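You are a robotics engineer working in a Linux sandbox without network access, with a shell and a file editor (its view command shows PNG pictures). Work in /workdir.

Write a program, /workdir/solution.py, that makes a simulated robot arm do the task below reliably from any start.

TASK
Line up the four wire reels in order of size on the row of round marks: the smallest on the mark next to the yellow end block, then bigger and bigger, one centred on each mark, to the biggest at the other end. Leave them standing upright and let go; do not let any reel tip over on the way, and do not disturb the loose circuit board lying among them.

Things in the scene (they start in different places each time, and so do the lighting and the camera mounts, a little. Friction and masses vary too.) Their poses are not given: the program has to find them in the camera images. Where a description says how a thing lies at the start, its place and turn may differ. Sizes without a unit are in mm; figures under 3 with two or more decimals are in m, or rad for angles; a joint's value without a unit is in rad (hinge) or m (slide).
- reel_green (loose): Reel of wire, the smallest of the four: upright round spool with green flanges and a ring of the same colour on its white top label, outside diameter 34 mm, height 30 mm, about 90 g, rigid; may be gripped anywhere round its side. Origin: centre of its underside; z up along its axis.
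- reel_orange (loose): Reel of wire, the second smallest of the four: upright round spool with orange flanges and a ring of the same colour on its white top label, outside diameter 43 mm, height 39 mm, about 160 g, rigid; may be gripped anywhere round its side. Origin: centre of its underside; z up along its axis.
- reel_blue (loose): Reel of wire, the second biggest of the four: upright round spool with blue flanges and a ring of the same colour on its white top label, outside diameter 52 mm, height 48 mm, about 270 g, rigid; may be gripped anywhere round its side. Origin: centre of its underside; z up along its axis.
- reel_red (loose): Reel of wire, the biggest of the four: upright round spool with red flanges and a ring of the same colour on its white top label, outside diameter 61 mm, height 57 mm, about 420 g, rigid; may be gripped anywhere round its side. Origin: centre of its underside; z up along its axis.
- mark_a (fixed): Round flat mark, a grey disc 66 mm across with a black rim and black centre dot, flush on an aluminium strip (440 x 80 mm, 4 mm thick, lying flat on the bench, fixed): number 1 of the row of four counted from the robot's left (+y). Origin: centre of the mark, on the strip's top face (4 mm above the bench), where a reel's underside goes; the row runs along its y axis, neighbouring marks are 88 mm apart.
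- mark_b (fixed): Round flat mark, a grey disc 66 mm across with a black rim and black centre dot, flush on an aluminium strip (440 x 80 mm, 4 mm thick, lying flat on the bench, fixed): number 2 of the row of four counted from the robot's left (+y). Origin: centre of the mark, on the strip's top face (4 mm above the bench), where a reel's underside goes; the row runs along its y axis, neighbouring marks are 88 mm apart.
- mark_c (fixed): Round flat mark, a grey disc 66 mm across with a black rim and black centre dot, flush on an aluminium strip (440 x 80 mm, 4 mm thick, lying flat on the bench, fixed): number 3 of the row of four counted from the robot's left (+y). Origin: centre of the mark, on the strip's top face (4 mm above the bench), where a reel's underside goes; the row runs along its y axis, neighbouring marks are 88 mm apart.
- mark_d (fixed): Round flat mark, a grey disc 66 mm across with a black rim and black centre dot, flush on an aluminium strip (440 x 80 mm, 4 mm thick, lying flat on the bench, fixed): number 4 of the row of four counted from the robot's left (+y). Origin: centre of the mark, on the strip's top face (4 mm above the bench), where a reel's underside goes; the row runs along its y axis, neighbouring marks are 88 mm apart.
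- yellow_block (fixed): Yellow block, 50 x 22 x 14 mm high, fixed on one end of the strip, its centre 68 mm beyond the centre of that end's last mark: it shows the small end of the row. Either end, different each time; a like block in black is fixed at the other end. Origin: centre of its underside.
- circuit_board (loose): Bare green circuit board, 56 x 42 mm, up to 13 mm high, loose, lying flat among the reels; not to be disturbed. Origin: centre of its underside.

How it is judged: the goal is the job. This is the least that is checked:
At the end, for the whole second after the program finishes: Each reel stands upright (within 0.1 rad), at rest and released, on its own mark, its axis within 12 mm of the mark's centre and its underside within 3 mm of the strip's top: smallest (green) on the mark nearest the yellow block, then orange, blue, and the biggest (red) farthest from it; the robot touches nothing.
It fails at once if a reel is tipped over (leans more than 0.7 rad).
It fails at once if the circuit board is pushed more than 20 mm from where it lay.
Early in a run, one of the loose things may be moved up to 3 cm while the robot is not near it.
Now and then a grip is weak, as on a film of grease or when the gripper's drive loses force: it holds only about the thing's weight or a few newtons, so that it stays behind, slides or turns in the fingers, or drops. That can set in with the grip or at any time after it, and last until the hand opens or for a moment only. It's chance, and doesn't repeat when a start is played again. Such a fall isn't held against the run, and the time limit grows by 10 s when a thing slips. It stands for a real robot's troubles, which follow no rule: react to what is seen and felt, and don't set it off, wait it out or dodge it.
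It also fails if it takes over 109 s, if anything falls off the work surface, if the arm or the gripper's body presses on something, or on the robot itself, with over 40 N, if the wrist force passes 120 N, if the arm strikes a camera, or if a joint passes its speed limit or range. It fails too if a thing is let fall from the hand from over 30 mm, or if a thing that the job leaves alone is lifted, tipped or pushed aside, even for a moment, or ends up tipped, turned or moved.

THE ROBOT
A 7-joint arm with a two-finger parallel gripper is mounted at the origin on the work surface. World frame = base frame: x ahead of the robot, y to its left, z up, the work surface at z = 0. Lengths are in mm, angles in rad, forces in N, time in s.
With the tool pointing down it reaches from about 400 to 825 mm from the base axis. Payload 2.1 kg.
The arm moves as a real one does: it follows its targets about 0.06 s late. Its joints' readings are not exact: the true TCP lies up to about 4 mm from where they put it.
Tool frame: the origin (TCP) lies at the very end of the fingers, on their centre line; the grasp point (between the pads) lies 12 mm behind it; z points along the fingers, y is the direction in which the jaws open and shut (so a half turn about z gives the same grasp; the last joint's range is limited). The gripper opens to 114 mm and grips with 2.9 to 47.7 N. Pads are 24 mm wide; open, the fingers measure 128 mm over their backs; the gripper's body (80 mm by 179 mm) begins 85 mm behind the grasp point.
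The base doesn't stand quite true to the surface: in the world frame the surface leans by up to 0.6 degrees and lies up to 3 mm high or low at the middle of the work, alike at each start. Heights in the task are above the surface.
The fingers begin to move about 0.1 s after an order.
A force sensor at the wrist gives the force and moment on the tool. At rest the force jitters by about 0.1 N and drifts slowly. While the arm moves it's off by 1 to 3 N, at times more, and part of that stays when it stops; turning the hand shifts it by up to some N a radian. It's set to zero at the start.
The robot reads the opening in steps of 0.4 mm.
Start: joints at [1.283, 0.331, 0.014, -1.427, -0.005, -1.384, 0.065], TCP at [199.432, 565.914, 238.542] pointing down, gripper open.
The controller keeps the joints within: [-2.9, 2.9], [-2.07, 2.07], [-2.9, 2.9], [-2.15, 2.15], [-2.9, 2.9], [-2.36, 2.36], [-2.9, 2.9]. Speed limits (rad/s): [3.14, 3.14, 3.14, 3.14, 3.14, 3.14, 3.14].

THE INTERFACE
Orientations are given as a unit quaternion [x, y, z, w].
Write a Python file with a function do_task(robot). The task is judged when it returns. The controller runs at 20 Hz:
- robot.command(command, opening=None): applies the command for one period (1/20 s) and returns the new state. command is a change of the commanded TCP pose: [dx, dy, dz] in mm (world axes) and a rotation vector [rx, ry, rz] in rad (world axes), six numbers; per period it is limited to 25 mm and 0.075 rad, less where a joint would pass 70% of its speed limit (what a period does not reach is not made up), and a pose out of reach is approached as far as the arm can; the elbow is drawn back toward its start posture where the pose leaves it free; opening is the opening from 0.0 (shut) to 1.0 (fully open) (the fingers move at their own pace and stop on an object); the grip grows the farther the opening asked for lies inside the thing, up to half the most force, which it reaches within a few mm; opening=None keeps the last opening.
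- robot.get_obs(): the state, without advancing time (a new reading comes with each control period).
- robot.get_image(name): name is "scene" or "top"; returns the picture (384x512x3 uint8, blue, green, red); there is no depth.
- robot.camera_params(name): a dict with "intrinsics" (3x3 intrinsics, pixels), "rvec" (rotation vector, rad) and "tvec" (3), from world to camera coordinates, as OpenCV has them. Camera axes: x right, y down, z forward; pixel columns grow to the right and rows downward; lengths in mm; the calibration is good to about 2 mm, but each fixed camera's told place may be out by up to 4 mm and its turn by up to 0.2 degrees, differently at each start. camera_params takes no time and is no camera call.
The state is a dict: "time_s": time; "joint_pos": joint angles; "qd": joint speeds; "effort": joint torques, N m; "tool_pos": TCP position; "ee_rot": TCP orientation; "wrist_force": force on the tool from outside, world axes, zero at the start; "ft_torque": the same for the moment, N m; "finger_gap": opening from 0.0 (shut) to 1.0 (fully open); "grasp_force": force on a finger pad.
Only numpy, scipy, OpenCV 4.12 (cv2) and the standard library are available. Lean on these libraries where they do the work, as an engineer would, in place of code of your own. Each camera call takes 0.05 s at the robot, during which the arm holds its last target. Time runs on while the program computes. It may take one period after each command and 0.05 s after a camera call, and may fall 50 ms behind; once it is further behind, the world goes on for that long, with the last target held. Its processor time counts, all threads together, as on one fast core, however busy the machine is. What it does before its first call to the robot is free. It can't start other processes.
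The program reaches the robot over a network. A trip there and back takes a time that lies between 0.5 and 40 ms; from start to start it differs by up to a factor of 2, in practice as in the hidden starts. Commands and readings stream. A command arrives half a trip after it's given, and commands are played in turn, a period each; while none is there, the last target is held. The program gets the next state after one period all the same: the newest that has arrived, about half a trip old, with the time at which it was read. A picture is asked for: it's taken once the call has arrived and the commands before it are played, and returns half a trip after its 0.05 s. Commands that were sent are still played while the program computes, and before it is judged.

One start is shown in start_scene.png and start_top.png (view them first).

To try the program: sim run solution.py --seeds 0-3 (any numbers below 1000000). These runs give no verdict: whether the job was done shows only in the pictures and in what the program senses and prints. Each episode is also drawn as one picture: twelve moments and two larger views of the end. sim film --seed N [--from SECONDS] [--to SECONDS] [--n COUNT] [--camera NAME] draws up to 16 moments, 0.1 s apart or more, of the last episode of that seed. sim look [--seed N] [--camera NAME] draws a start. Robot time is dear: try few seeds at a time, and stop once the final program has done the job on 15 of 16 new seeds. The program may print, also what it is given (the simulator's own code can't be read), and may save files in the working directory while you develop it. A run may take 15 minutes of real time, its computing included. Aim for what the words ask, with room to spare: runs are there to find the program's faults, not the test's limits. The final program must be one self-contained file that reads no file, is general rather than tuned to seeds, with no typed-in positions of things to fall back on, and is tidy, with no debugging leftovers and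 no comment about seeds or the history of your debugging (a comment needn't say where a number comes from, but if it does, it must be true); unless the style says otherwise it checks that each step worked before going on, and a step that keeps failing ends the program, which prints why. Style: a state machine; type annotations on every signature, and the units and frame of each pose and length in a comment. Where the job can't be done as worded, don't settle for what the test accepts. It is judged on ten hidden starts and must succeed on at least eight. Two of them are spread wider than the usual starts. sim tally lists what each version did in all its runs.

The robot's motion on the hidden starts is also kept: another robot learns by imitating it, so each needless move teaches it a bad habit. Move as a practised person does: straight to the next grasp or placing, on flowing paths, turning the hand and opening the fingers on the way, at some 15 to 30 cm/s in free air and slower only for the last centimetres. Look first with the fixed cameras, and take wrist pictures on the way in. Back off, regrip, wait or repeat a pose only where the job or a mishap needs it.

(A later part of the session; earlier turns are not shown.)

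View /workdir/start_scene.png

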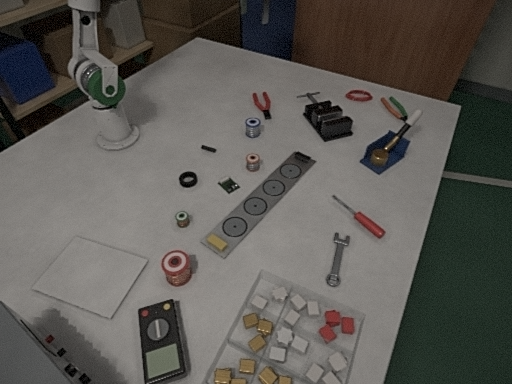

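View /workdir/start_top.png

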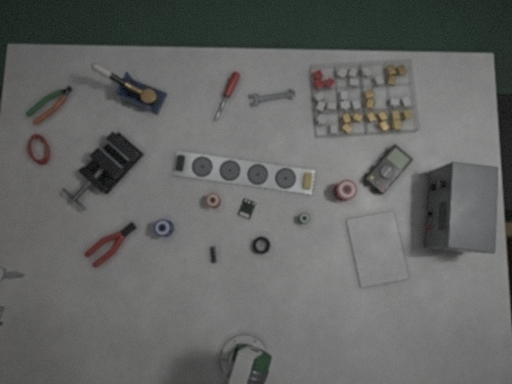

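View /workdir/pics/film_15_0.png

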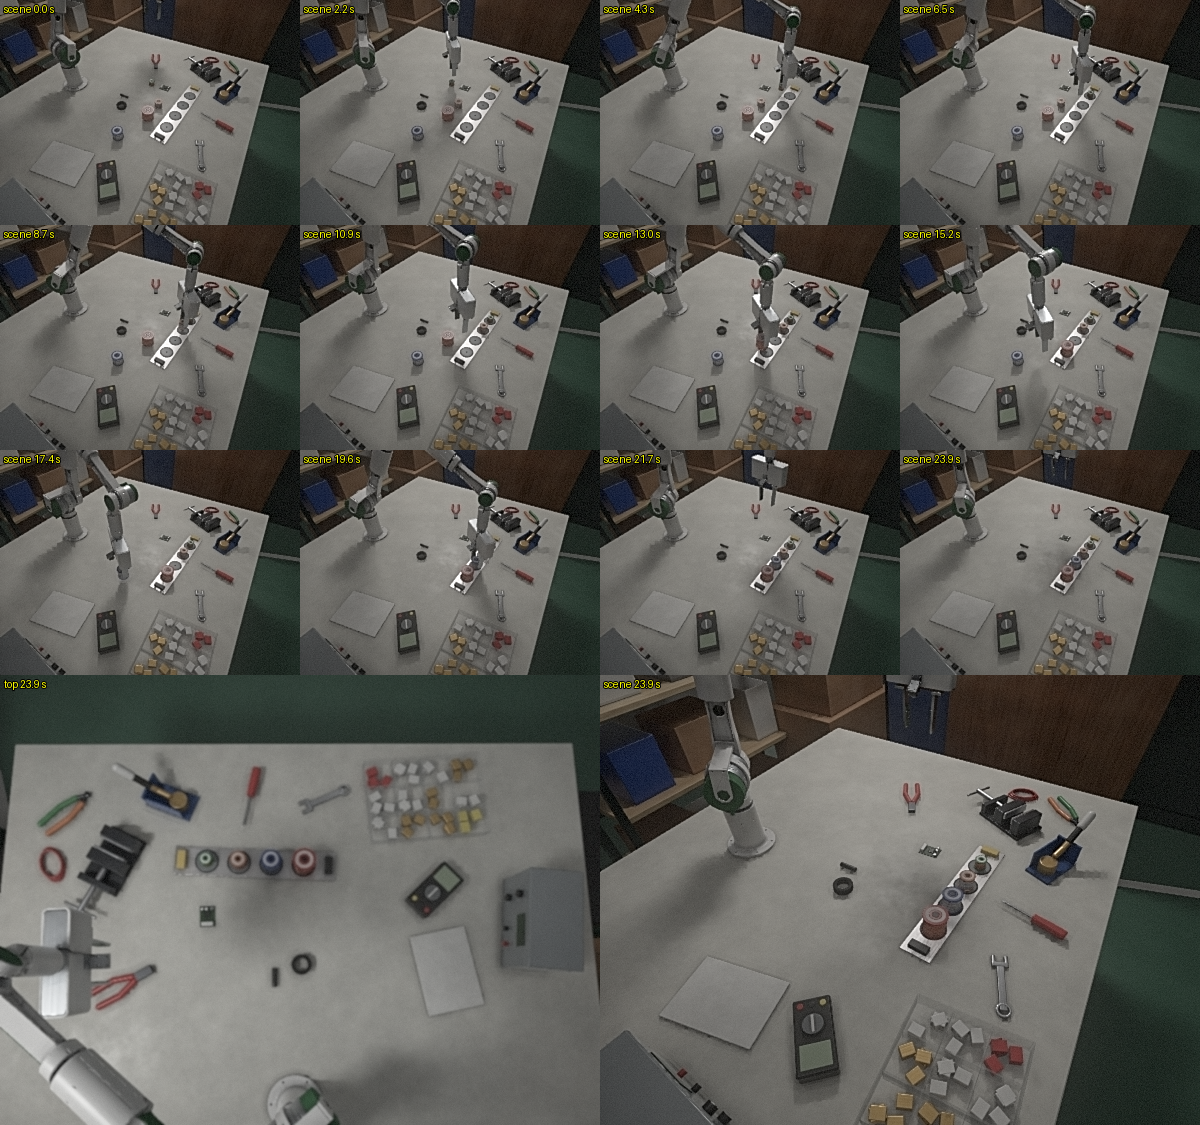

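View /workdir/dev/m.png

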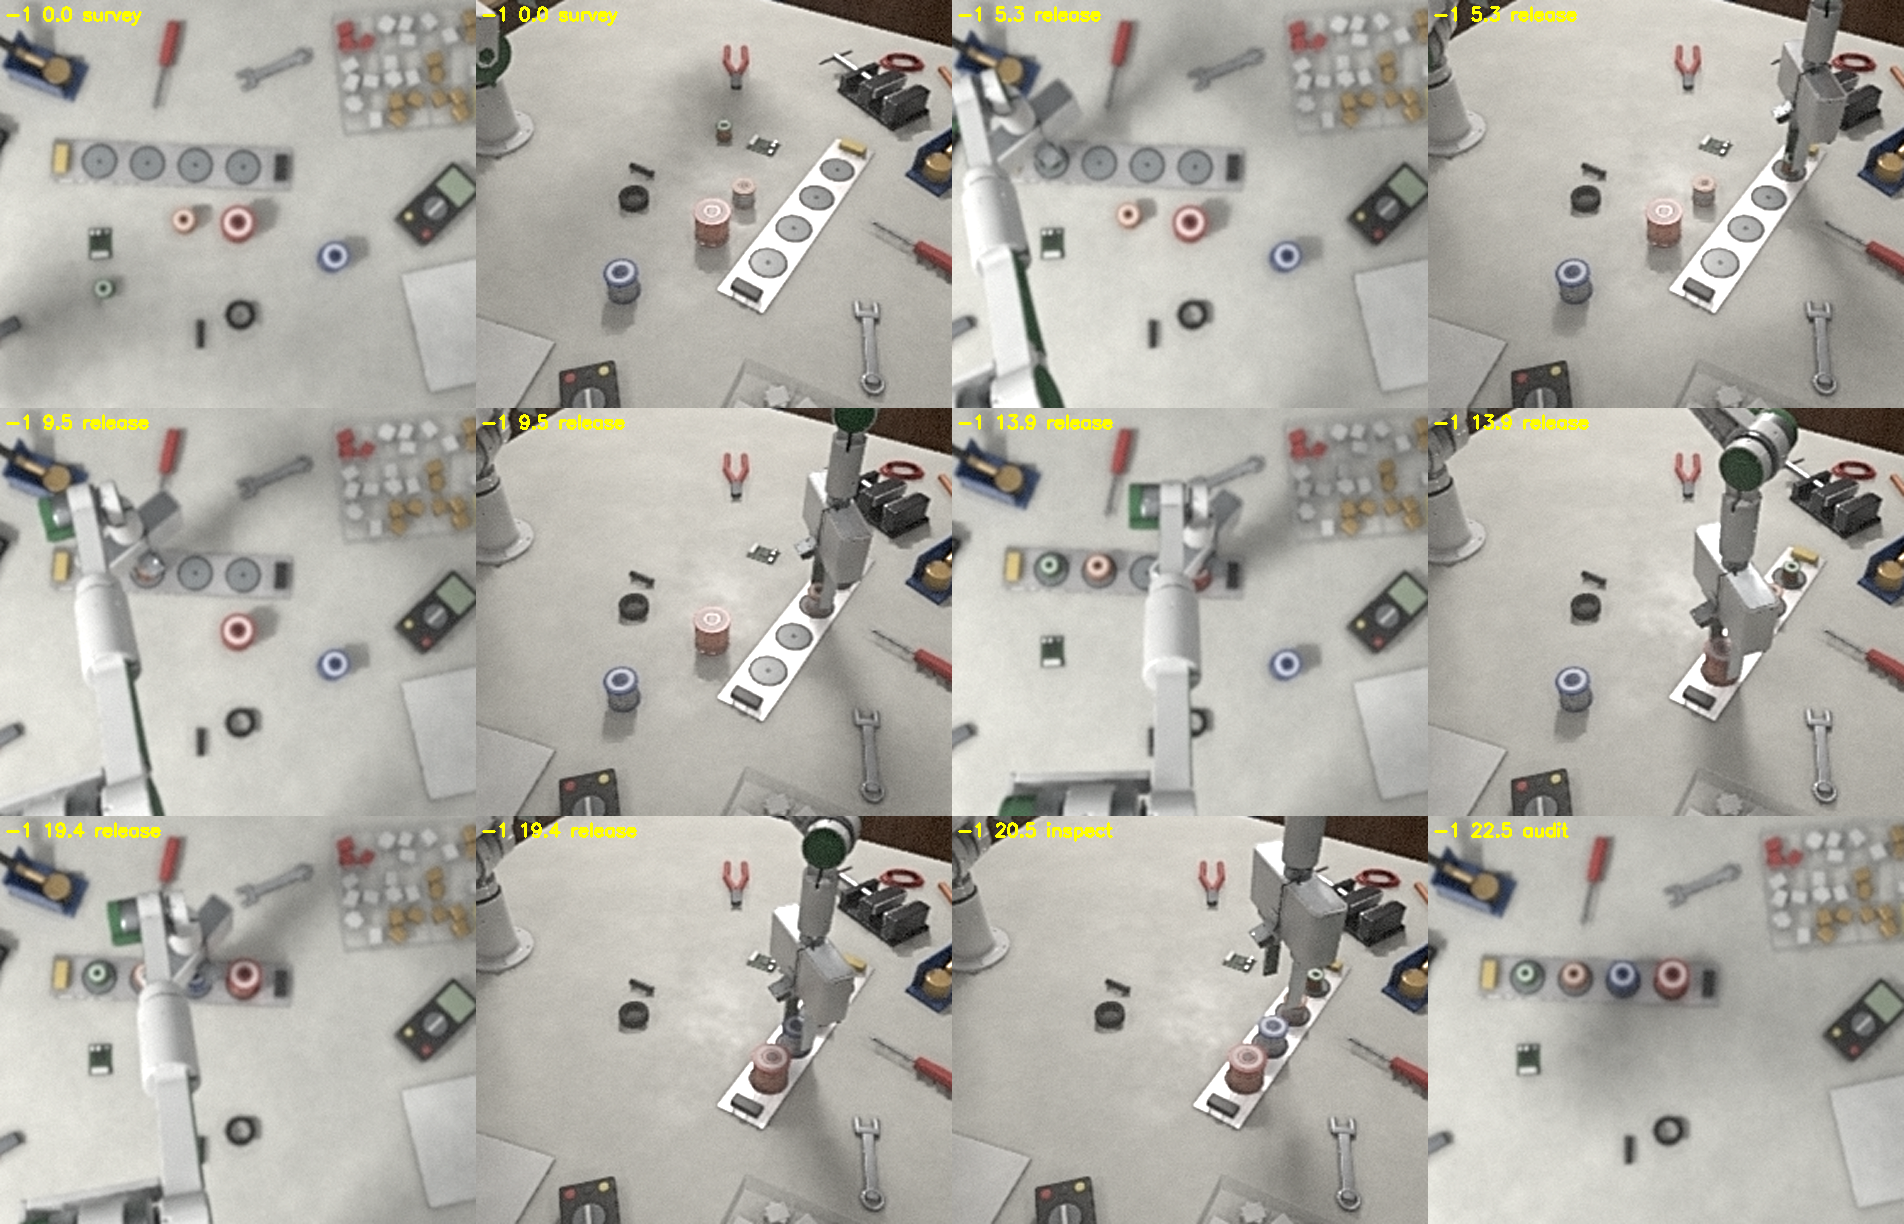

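```bash
cd /workdir; python3 - <<'E'
s=open('solution.py').read()
def R(a,b,n=1):
    global s
    assert s.count(a)>=1,a
    s=s.replace(a,b)
def B(a,z,b):
    global s
    i=s.index(a); j=s.index(z,i); s=s[:i]+b+s[j:]
R("STALE = 2.2  # s: a reel is looked at on the way in if its sighting would be older than this\n","")
R("STRIP_TOP = 4.0\n","STRIP_TOP = 4.0\nSTRIP_HALF = (220.0, 40.0)  # along and across the row\n")
R("SURE_MATCH = 0.75","SURE_MATCH = 0.72")
R("BODY_HALF_LENGTH = 90.0\n","BODY_HALF_LENGTH = 90.0\nBODY_HALF_WIDTH = 40.0\nFINGER_LENGTH = 97.0\nGRIP_DEPTH = 24.0  # of the fingertips below a reel's top\n")
R("GENTLE = 80.0  # mm/s, round a reel\nTOUCH = 18.0","LOOKING = 120.0  # mm/s, where a picture is taken on the way\nGENTLE = 75.0  # mm/s, round a reel\nTOUCH = 22.0")
R("CARRY_HEIGHT = 36.0","CARRY_HEIGHT = 38.0")
R("SIDE_ROOM = 14.0  # mm beside whatever is passed\n","SIDE_ROOM = 14.0  # mm beside whatever is passed\nOVERTRAVEL = 8.0  # mm: how far below its expected height the strip is felt for\n")
R("TOUCH_FORCE = 2.5  # N: the reel has met the strip\n","TOUCH_FORCE = 2.8  # N: the reel has met the strip\nFIRM_GRIP = 12.0  # N on a pad\n")
R("MAX_TRIES = 4","MAX_TRIES = 5")
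R('''    seen_at: float = 0.0  # s
    looks: dict[str, Array] = field(default_factory=dict)  # camera -> plan view of it
''','''    base: float = 0.0  # mm, world z of what it stands on
    looks: dict[str, Array] = field(default_factory=dict)  # camera -> plan view of it

    @property
    def top(self) -> float:
        """World z of its top (mm)."""
        return self.base + self.height
''')
R('''(mm); the pads hold its upper half."""
        return max(0.42 * self.height, BOARD_HEIGHT + 1.0)''','''(mm), never as low as the board."""
        return max(self.height - GRIP_DEPTH, BOARD_HEIGHT + 1.0)''')
R("radius), reel.height, grey","radius), reel.top, grey")
R("0.7 * radius, reel.height)","0.7 * radius, reel.top)")
R("6.0, thing.height)","6.0, thing.top)")
R("TRACK_RANGE, thing.height)","TRACK_RANGE, thing.top)")
R("PIXEL * min(size) < 0.7 * BOARD_RADIUS","PIXEL * min(size) < 0.5 * BOARD_RADIUS")
B("@dataclass\nclass Path:","def choose_route","")
B('        """Which routes come too near','        return distance.min','''        """Which routes come too near; the side room is waived where their ends lack it."""
        limit = np.clip(distance[0, [0, -1]].min() - 1.0, half_width, half_width + SIDE_ROOM)
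''')
R('''        z = np.maximum(z, in_the_way(length(xy - thing.xy) - thing.radius) * (thing.height + HEADROOM))''',
'''        crossed = in_the_way(length(xy - thing.xy) - thing.radius)
        z = np.maximum(z, crossed * (thing.top + HEADROOM))''')
R("def rounded_corner(",'''def lookout(poses: Array, opening: float, reel: Reel, eye: Array) -> Array:
    """The last TCP position of an approach at which the hand leaves the reel's top in view.

    `poses` are TCP x, y, z and yaw (rad), `eye` is the camera's place; all in mm, world.
    """
    poses = poses[(length(poses[:, :2] - reel.xy) < 90.0) & (poses[:, 2] > reel.top + 15.0)]
    top = np.r_[reel.xy, reel.top]
    ray = top + np.linspace(0.0, 250.0, 26)[:, None] * (eye - top) / length(eye - top)
    # The hand as upright posts: offset along the jaws, foot above the TCP, radius (mm, tool).
    posts = [(side * (opening + FINGER_THICKNESS) / 2, 0.0, PAD_WIDTH / 2) for side in (-1, 1)]
    posts += [(side * (BODY_HALF_LENGTH - BODY_HALF_WIDTH), FINGER_LENGTH, BODY_HALF_WIDTH)
              for side in (-1, 0, 1)]
    room = np.full(len(poses), reel.radius)
    for offset, foot, radius in posts:
        beside = length((poses[:, :2] + offset * unit(poses[:, 3]))[:, None] - ray[:, :2]) - radius
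        below = poses[:, 2:3] + foot - ray[:, 2]
        room = np.minimum(room, np.hypot(beside.clip(0.0), below.clip(0.0)).min(axis=1))
    return poses[::-1][room[::-1].argmax(), :3]


def rounded_corner(''')
B("    run = np.r_[0.0, np.cumsum(length(np.diff(route.xy","def resample",'''    run = np.r_[0.0, np.cumsum(length(np.diff(route.xy, axis=0)) + 1e-6)]
    span, z = run[-1], max(z, goal[2])
    bend, rise, fall = min(55.0, span / 2), min(z - start[2], 24.0), min(z - goal[2], 24.0)
    # The side view of the path, as (distance along the route, height).
    if rise > 0.0:
        leaving = rounded_corner((0.0, z - rise), (0.0, z), (bend, z))
    else:
        leaving = np.array([[0.0, start[2]]])
    slope = (leaving[-1, 1] - z) / span
    arriving = rounded_corner((span - bend, z + slope * bend), (span, z), (span, z - fall))
    along, height = resample(np.vstack([[0.0, start[2]], leaving, arriving, [span, goal[2]]])).T
    share = along / span
    yaw = start[3] + (goal[3] - start[3]) * share ** 2 * (3 - 2 * share)
    return np.column_stack([*(np.interp(along, run, c) for c in route.xy.T), height, yaw])


''')
R('''def rounded_corner(a: Array, corner: Array, b: Array) -> Array:
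    """Points of the quadratic Bezier curve from a to b."""''','''def rounded_corner(a: Sequence[float], corner: Sequence[float], b: Sequence[float]) -> Array:
    """Points of the quadratic Bezier curve from a to b, in their units and frame."""''')
R('''        self.opening = self.gap  # mm, last commanded
''','''        self.change = np.zeros(4)  # of the pose, in the last period
        self.opening = self.gap  # mm, last commanded
''')
B("        change = pose - self.pose\n","        self.pose = np.array(pose)",'''        self.change = pose - self.pose
        self.state = self.robot.command([*self.change[:3], 0.0, 0.0, self.change[3]],
                                        opening=float(np.clip(self.opening / FULL_OPENING, 0, 1)))
''')
R('''    def line_to_height(self, z: float, speed: float) -> Array:
        """Timed poses straight up or down to TCP height z (mm) at `speed` (mm/s)."""
        return timed(np.array([self.pose, [*self.pose[:2], z, self.pose[3]]]), lambda _: speed)
''','''    def rise_to(self, z: float) -> None:
        """Go straight up to TCP height z (mm, world), unless already there."""
        if z > self.pose[2] + 1.0:
            self.move(timed(np.array([self.pose, [*self.pose[:2], z, self.pose[3]]]), lambda _: CRUISE))

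    def brake(self) -> None:
        """Run out the level motion over two periods."""
        for _ in range(2):
            self.step(self.pose + self.change * [0.5, 0.5, 0.0, 0.5])

    def yield_upward(self, extra: float) -> None:
        """Stop pressing: take the target back to `extra` (mm) above the measured height."""
        self.step(np.r_[self.pose[:2], self.position[2] + extra, self.pose[3]])

    def anchor(self) -> None:
        """At rest, take the measured position as the commanded one; this moves nothing."""
        self.pose[:3] = self.position
''')
R('''        self.grip_force = 0.0  # N, as measured on gripping
''','')
R('''        self.place_yaw = 0.0''','''        self.eye = np.zeros(3)  # mm, world: the scene camera's place
        self.place_yaw = 0.0''')
R('''        self.image = image.astype''','''        self.eye = -turn.T @ np.ravel(params["tvec"])  # mm, world: the camera's place
        self.image = image.astype''')
R('''        self.clutter = Clutter(top, self.reels)
''','''        self.clutter, self.eye = Clutter(top, self.reels), scene.eye
''')
B("    def track(self","    def step_aside",'''    def track(self, view: View) -> None:
        """Follow the things not yet handled, and check the reels already placed."""
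        for thing in [self.reel, *self.others()]:
            xy = follow_look(view, thing)
            if xy is not None and length(xy - thing.xy) > 2.5:
                thing.xy = xy
        for reel in self.reels:
            if reel.placed and self.sight(view, reel, TRACK_RANGE):
                self.judge(reel, view)

    def sight(self, view: View, reel: Reel, half: float) -> bool:
        """Search within `half` (mm) of the reel's last place and update it; True if seen."""
        reel.base = self.floor(reel.xy)
        for value, xy in reel_candidates(view, reel, reel.xy, half):
            if value >= SURE_MATCH and all(length(xy - other.xy) > other.radius
                                           for other in self.reels if other is not reel):
                reel.xy, reel.base = xy, self.floor(xy)
                return True
        return False

    def judge(self, reel: Reel, view: View) -> None:
        """Accept a reel just seen on its mark. Only the top camera's word has it moved again."""
        error = length(reel.xy - reel.mark)
        reel.checked = bool(error <= PLACE_TOLERANCE)
        if not reel.checked and view.camera == "top":
            reel.placed = False
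            self.retry(reel.name, f"stands {error:.0f} mm off its mark", State.CHOOSE)

    def floor(self, xy: Array) -> float:
        """World z (mm) of the surface at the world point xy (mm): the strip's or the bench's."""
        first, last = self.reels[0].mark, self.reels[-1].mark
        axes = unit(heading(last - first) + np.array([0.0, np.pi / 2]))
        return STRIP_TOP if (np.abs(axes @ (xy - (first + last) / 2)) < STRIP_HALF).all() else 0.0

''')
B("        swing = -np.sign","        goal = np.r_[np.clip",'''        bearing = heading(xy) + (0.5 if heading(arm.pose) > heading(xy) else -0.5)
''')
B("    def approach(self)","def do_task",'''    def approach(self) -> State:
        """Go to the reel and down round it, turning the hand and setting the jaws on the way."""
        arm, reel = self.arm, self.reel
        pick_yaw, self.place_yaw = self.choose_yaws()
        goal = np.r_[reel.xy, reel.base + reel.grip_z, pick_yaw]
        opening = 2 * (reel.radius + GRASP_PLAY)
        route = choose_route(arm.pose[:2], reel.xy, opening / 2 + FINGER_THICKNESS,
                             max(reel.top, self.left_top) + HOVER, self.others(), self.clutter)
        path = arch(arm.pose, route, route.z, goal)
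        look_from = lookout(path, opening, reel, self.eye)
        look_due = bool(reel.looks) and length(look_from - arm.pose[:3]) > 40.0

        def speed_limit(poses: Array) -> Array:
            """Ease off for the picture, and where the fingertips pass the reel's top."""
            looking = look_due & (length(poses[:, :3] - look_from) < 4.0)
            arriving = (length(poses[:, :2] - goal[:2]) < 5.0) & (poses[:, 2] < reel.top + 6.0)
            return np.select([arriving, looking], [GENTLE, LOOKING], CRUISE)

        for pose in arm.follow(timed(path, speed_limit)):
            if arm.position[2] > self.left_top:
                arm.opening, self.left_top = opening, 0.0
            if arm.push_rise > BUMP_FORCE:
                arm.yield_upward(5.0)
                return self.retry(reel.name, "the fingers met something", State.RECOVER)
            if look_due and length(pose[:3] - look_from) < 5.0:
                look_due = False
                self.track(self.look("scene"))
                if length(reel.xy - goal[:2]) > 3.5:
                    return State.APPROACH
        return State.GRASP

    def grasp(self) -> State:
        """Close the jaws and check that they firmly hold a thing of the reel's diameter."""
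        arm, reel = self.arm, self.reel
        reel.looks.clear()
        arm.opening = 2 * reel.radius - SQUEEZE
        arm.wait_until(lambda: arm.gap < 2 * reel.radius + GAP_TOLERANCE, 1.0)
        firm = arm.wait_until(lambda: arm.state["grasp_force"] > FIRM_GRIP, 0.25)
        if not self.holding():
            return self.retry(reel.name, "not between the pads", State.RECOVER)
        if not firm:
            self.open_jaws(RELEASE_PLAY)
            return self.retry(reel.name, "the grip is weak", State.GRASP)
        arm.anchor()
        return State.CARRY

    def carry(self) -> State:
        """Take the reel to its mark and lower it until the strip is felt."""
        arm, reel = self.arm, self.reel
        hold_z = arm.pose[2] - reel.base  # mm: fingertips over the reel's underside
        rest_z = STRIP_TOP + hold_z
        goal = np.r_[reel.mark, rest_z - OVERTRAVEL, self.place_yaw]
        on_the_spot = length(reel.mark - arm.pose[:2]) < 20.0
        route = choose_route(arm.pose[:2], reel.mark, reel.radius + FINGER_THICKNESS,
                             BLOCK_TOP if on_the_spot else CARRY_HEIGHT, self.others(), self.clutter)

        def speed_limit(poses: Array) -> Array:
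            """Creep over the last millimetres."""
            creep = np.interp(poses[:, 2] - rest_z, [4.0, 24.0], [TOUCH, 150.0])
            return np.where(length(poses[:, :2] - goal[:2]) < 2.0, creep, CRUISE)

        for pose in arm.follow(timed(arch(arm.pose, route, route.z + hold_z, goal), speed_limit)):
            if not self.holding():
                arm.brake()
                for other in self.reels:
                    other.checked = False
                return self.retry(reel.name, "slipped from the fingers", State.RECOVER)
            reel.xy = arm.position[:2]
            landing = length(pose[:2] - goal[:2]) < 2.0 and arm.change[2] < 0.0
            if landing and arm.push_rise > (TOUCH_FORCE if pose[2] < rest_z + 4.0 else BUMP_FORCE):
                arm.yield_upward(0.0)
                break
        # A weak grip lets the reel slide up unfelt, but by the path's end it is down all the same.
        return State.RELEASE

    def release(self) -> State:
        """Open the jaws, and look round while they move."""
        arm, reel = self.arm, self.reel
        arm.opening = 2 * (reel.radius + RELEASE_PLAY)
        arm.step(arm.pose)
        for camera in CAMERAS:
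            self.track(self.look(camera))
        if not self.open_jaws(RELEASE_PLAY):
            return self.retry(reel.name, "the jaws did not open", State.RELEASE)
        reel.xy, reel.base, reel.placed = reel.mark, STRIP_TOP, True
        self.left_top = reel.top
        return State.CHOOSE

    def recover(self) -> State:
        """Open the jaws, rise clear of the reel and find it again."""
        arm, reel = self.arm, self.reel
        reel.looks.clear()
        if arm.opening < 2 * reel.radius:
            self.open_jaws(RELEASE_PLAY)
        arm.rise_to(reel.top + HOVER + 20.0)
        if not any(self.sight(self.look(camera), reel, 70.0) for camera in CAMERAS):
            self.step_aside(reel.xy)
            if not any(self.sight(self.look(camera), reel, 200.0) for camera in CAMERAS):
                return self.retry(reel.name, "not seen standing anywhere", State.RECOVER)
        reel.placed = bool(length(reel.xy - reel.mark) < PLACE_TOLERANCE / 2)
        return State.CHOOSE

    def inspect(self) -> State:
        """Rise clear of the row and make sure that every reel has been seen on its mark."""
        self.arm.rise_to(self.reels[-1].top + HOVER + 20.0)
        for camera in CAMERAS:
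            self.track(self.look(camera))
        for reel in self.reels:
            if reel.placed and not reel.checked:
                self.step_aside(reel.mark)
                self.track(self.look("top"))
            if reel.placed and not reel.checked:
                return self.retry(reel.name, "not seen on its mark", State.INSPECT)
        return State.DONE if all(reel.checked for reel in self.reels) else State.CHOOSE


''')
R("        self.exit_z = 0.0  # mm: TCP height at which the fingers are well clear of the last reel","        self.left_top = 0.0  # mm, world z: top of a released reel that is still between the jaws")
R('''    def holding(self)''','''    def open_jaws(self, play: float) -> bool:
        """Open to `play` (mm) on either side of the reel in work; True once they are nearly there."""
        arm = self.arm
        arm.opening = 2 * (self.reel.radius + play)
        return arm.wait_until(lambda: arm.gap > arm.opening - 5.0, 1.0)

    def holding(self)''')
open('solution.py','w').write(s)
t=open('dev/tail.py').read()
t=t.replace("def j(reel): print('  seen',reel.name,spy.pics[-1][2],reel.xy-reel.mark); _j(reel)","""def j(reel,v):
        if not reel.checked or length(reel.xy-reel.mark)>6: print('  seen',reel.name,v.camera,reel.xy-reel.mark)
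        _j(reel,v)
    _t=job.track
    def tr(v):
        old={t:t.xy.copy() for t in [job.reel,*job.others()] if t.looks}
        if spy.st=='approach' and follow_look(v,job.reel) is None: print('  way-in: not seen',job.reel.name,job.arm.time)
        _t(v)
        for t,xy in old.items():
            if length(t.xy-xy)>0: print('  moved',t.name,t.xy-xy,v.camera,job.arm.time)
    job.track=tr""")
t=t.replace("'board', job.clutter.board and follow_look(v,job.clutter.board)-job.clutter.board.xy)","'board', job.clutter.board and (follow_look(v,job.clutter.board),job.clutter.board.xy))")
t=t.replace("    finally:\n","    finally:\n        print('  max|q|',np.abs([l[4]['joint_pos'] for l in spy.log]).max(0), 'log', _tm.time_ns()%10**12//10**6)\n")
open('dev/tail.py','w').write(t)
E
cat solution.py dev/tail.py > dev/run.py; (cd dev; sed -i 's/from p1 import/import sys; sys.path.insert(0,"..")\nfrom solution import/' t.py; python3 t.py | grep board | cut -c30-); sim run dev/run.py --seeds 1-4
```

```text
7] board [473. 158.] t 0.31
4] board [480. 233.] t 0.26
9] board [444.6 243. ] t 0.25
3] board [ 441.2 -230.7] t 0.25
3.5] board [477.1   0.5] t 0.26
3] board [ 424.9 -130.3] t 0.26
6.8] board [ 456. -125.] t 0.25
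 board [ 486.5 -105.7] t 0.25
 board [ 476.2 -221.2] t 0.25
4] board [438.9 256.2] t 0.26
 board [ 342. -240.] t 0.26
6.2] board [433.  292.5] t 0.26
5] board [424.8 222.5] t 0.26
3] board [ 417.2 -256.7] t 0.25
seed 1: ran (26.02 s, 0.29 s of it while the program computed)
  peaks (forces smoothed over 0.04 s; joint_speed as a share of its limit): {'wrist_N': 9.46, 'joint_speed': 0.29}
  printed:
      moved green [ -8.2 -18.1] top 5.75
      seen blue scene [0.9 1.9]
      seen orange scene [-0.1 -0.3]
      seen red scene [0.4 1.6]
      seen green scene [-1.6  0.2]
    DONE 22.825
      AUDIT [array([-2.2,  1.5]), array([-0.4,  0.1]), array([1.1, 1.6]), array([0.7, 0.6])] board (array([472.7, 158.2]), array([472.9, 158.1]))
      max|q| [1.3 0.5 0.2 2.  0.1 1.4 1.9] log 369670
seed 2: ran (26.73 s, 0.3 s of it while the program computed)
  peaks (forces smoothed over 0.04 s; joint_speed as a share of its limit): {'wrist_N': 6.73, 'joint_speed': 0.21}
  printed:
      moved blue [ 9.5 27.2] scene 1.8167
      seen red scene [6.  0.1]
      way-in: not seen orange 13.775
      seen green scene [ 4.5 -2.7]
      seen orange scene [7.5 0.8]
      seen orange top [6.6 1.8]
      seen orange top [6.5 1.8]
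      seen blue scene [ 6.2 -1.8]
    DONE 23.2833
      AUDIT [array([ 3.1, -1.1]), array([6.6, 1.7]), array([ 5.4, -1.5]), array([ 5.7, -0.2])] board (array([ 441. , -230.4]), array([ 441.1, -230.5]))
      max|q| [1.3 0.6 0.3 2.1 0.1 1.4 1.5] log 374460
seed 3: ran (26.32 s, 0.29 s of it while the program computed)
  peaks (forces smoothed over 0.04 s; joint_speed as a share of its limit): {'wrist_N': 8.13, 'joint_speed': 0.25}
  printed:
      moved green [ 2.7 31. ] top 6.1
      moved green [-22.5 -30.5] scene 6.1
      seen blue scene [4.2 1.4]
      seen green scene [ 3.9 -1.8]
      seen red scene [4.6 0.9]
      seen orange scene [2.3 1.1]
    DONE 22.775
      AUDIT [array([3. , 1.4]), array([1.9, 2.7]), array([4.3, 2. ]), array([4.8, 0.4])] board (array([ 424.5, -130.4]), array([ 424.6, -130.4]))
      max|q| [1.3 0.7 0.2 2.  0.1 1.4 2.4] log 370852
seed 4: ran (30.58 s, 0.3 s of it while the program computed)
  peaks (forces smoothed over 0.04 s; joint_speed as a share of its limit): {'wrist_N': 9.58, 'joint_speed': 0.23}
  printed:
      moved green [-8.7 16.2] top 7.0583
      moved circuit board [-2.   3.1] top 7.0583
      moved circuit board [ 2.  -3.9] scene 7.0583
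      seen blue scene [-0.5  0.7]
    10.3 s, orange: slipped from the fingers; trying again
      seen blue top [-1.1  1.1]
      seen orange scene [-1.6 -0.6]
      seen green scene [-1.2  0.3]
      seen red top [-3.6  2.6]
    DONE 27.2833
      AUDIT [array([-2. ,  0.1]), array([-2.6, -0.7]), array([-1.4,  0.8]), array([-3.7,  2.6])] board (array([445.1, 242.7]), array([445. , 242.2]))
      max|q| [1.3 0.6 0.4 2.  0.2 1.4 1.8] log 379498
seed 1 drawn, picture: /workdir/pics/film_19_1.png
seed 2 drawn, picture: /workdir/pics/film_19_2.png
seed 3 drawn, picture: /workdir/pics/film_19_3.png
seed 4 drawn, picture: /workdir/pics/film_19_4.png
4 run
```

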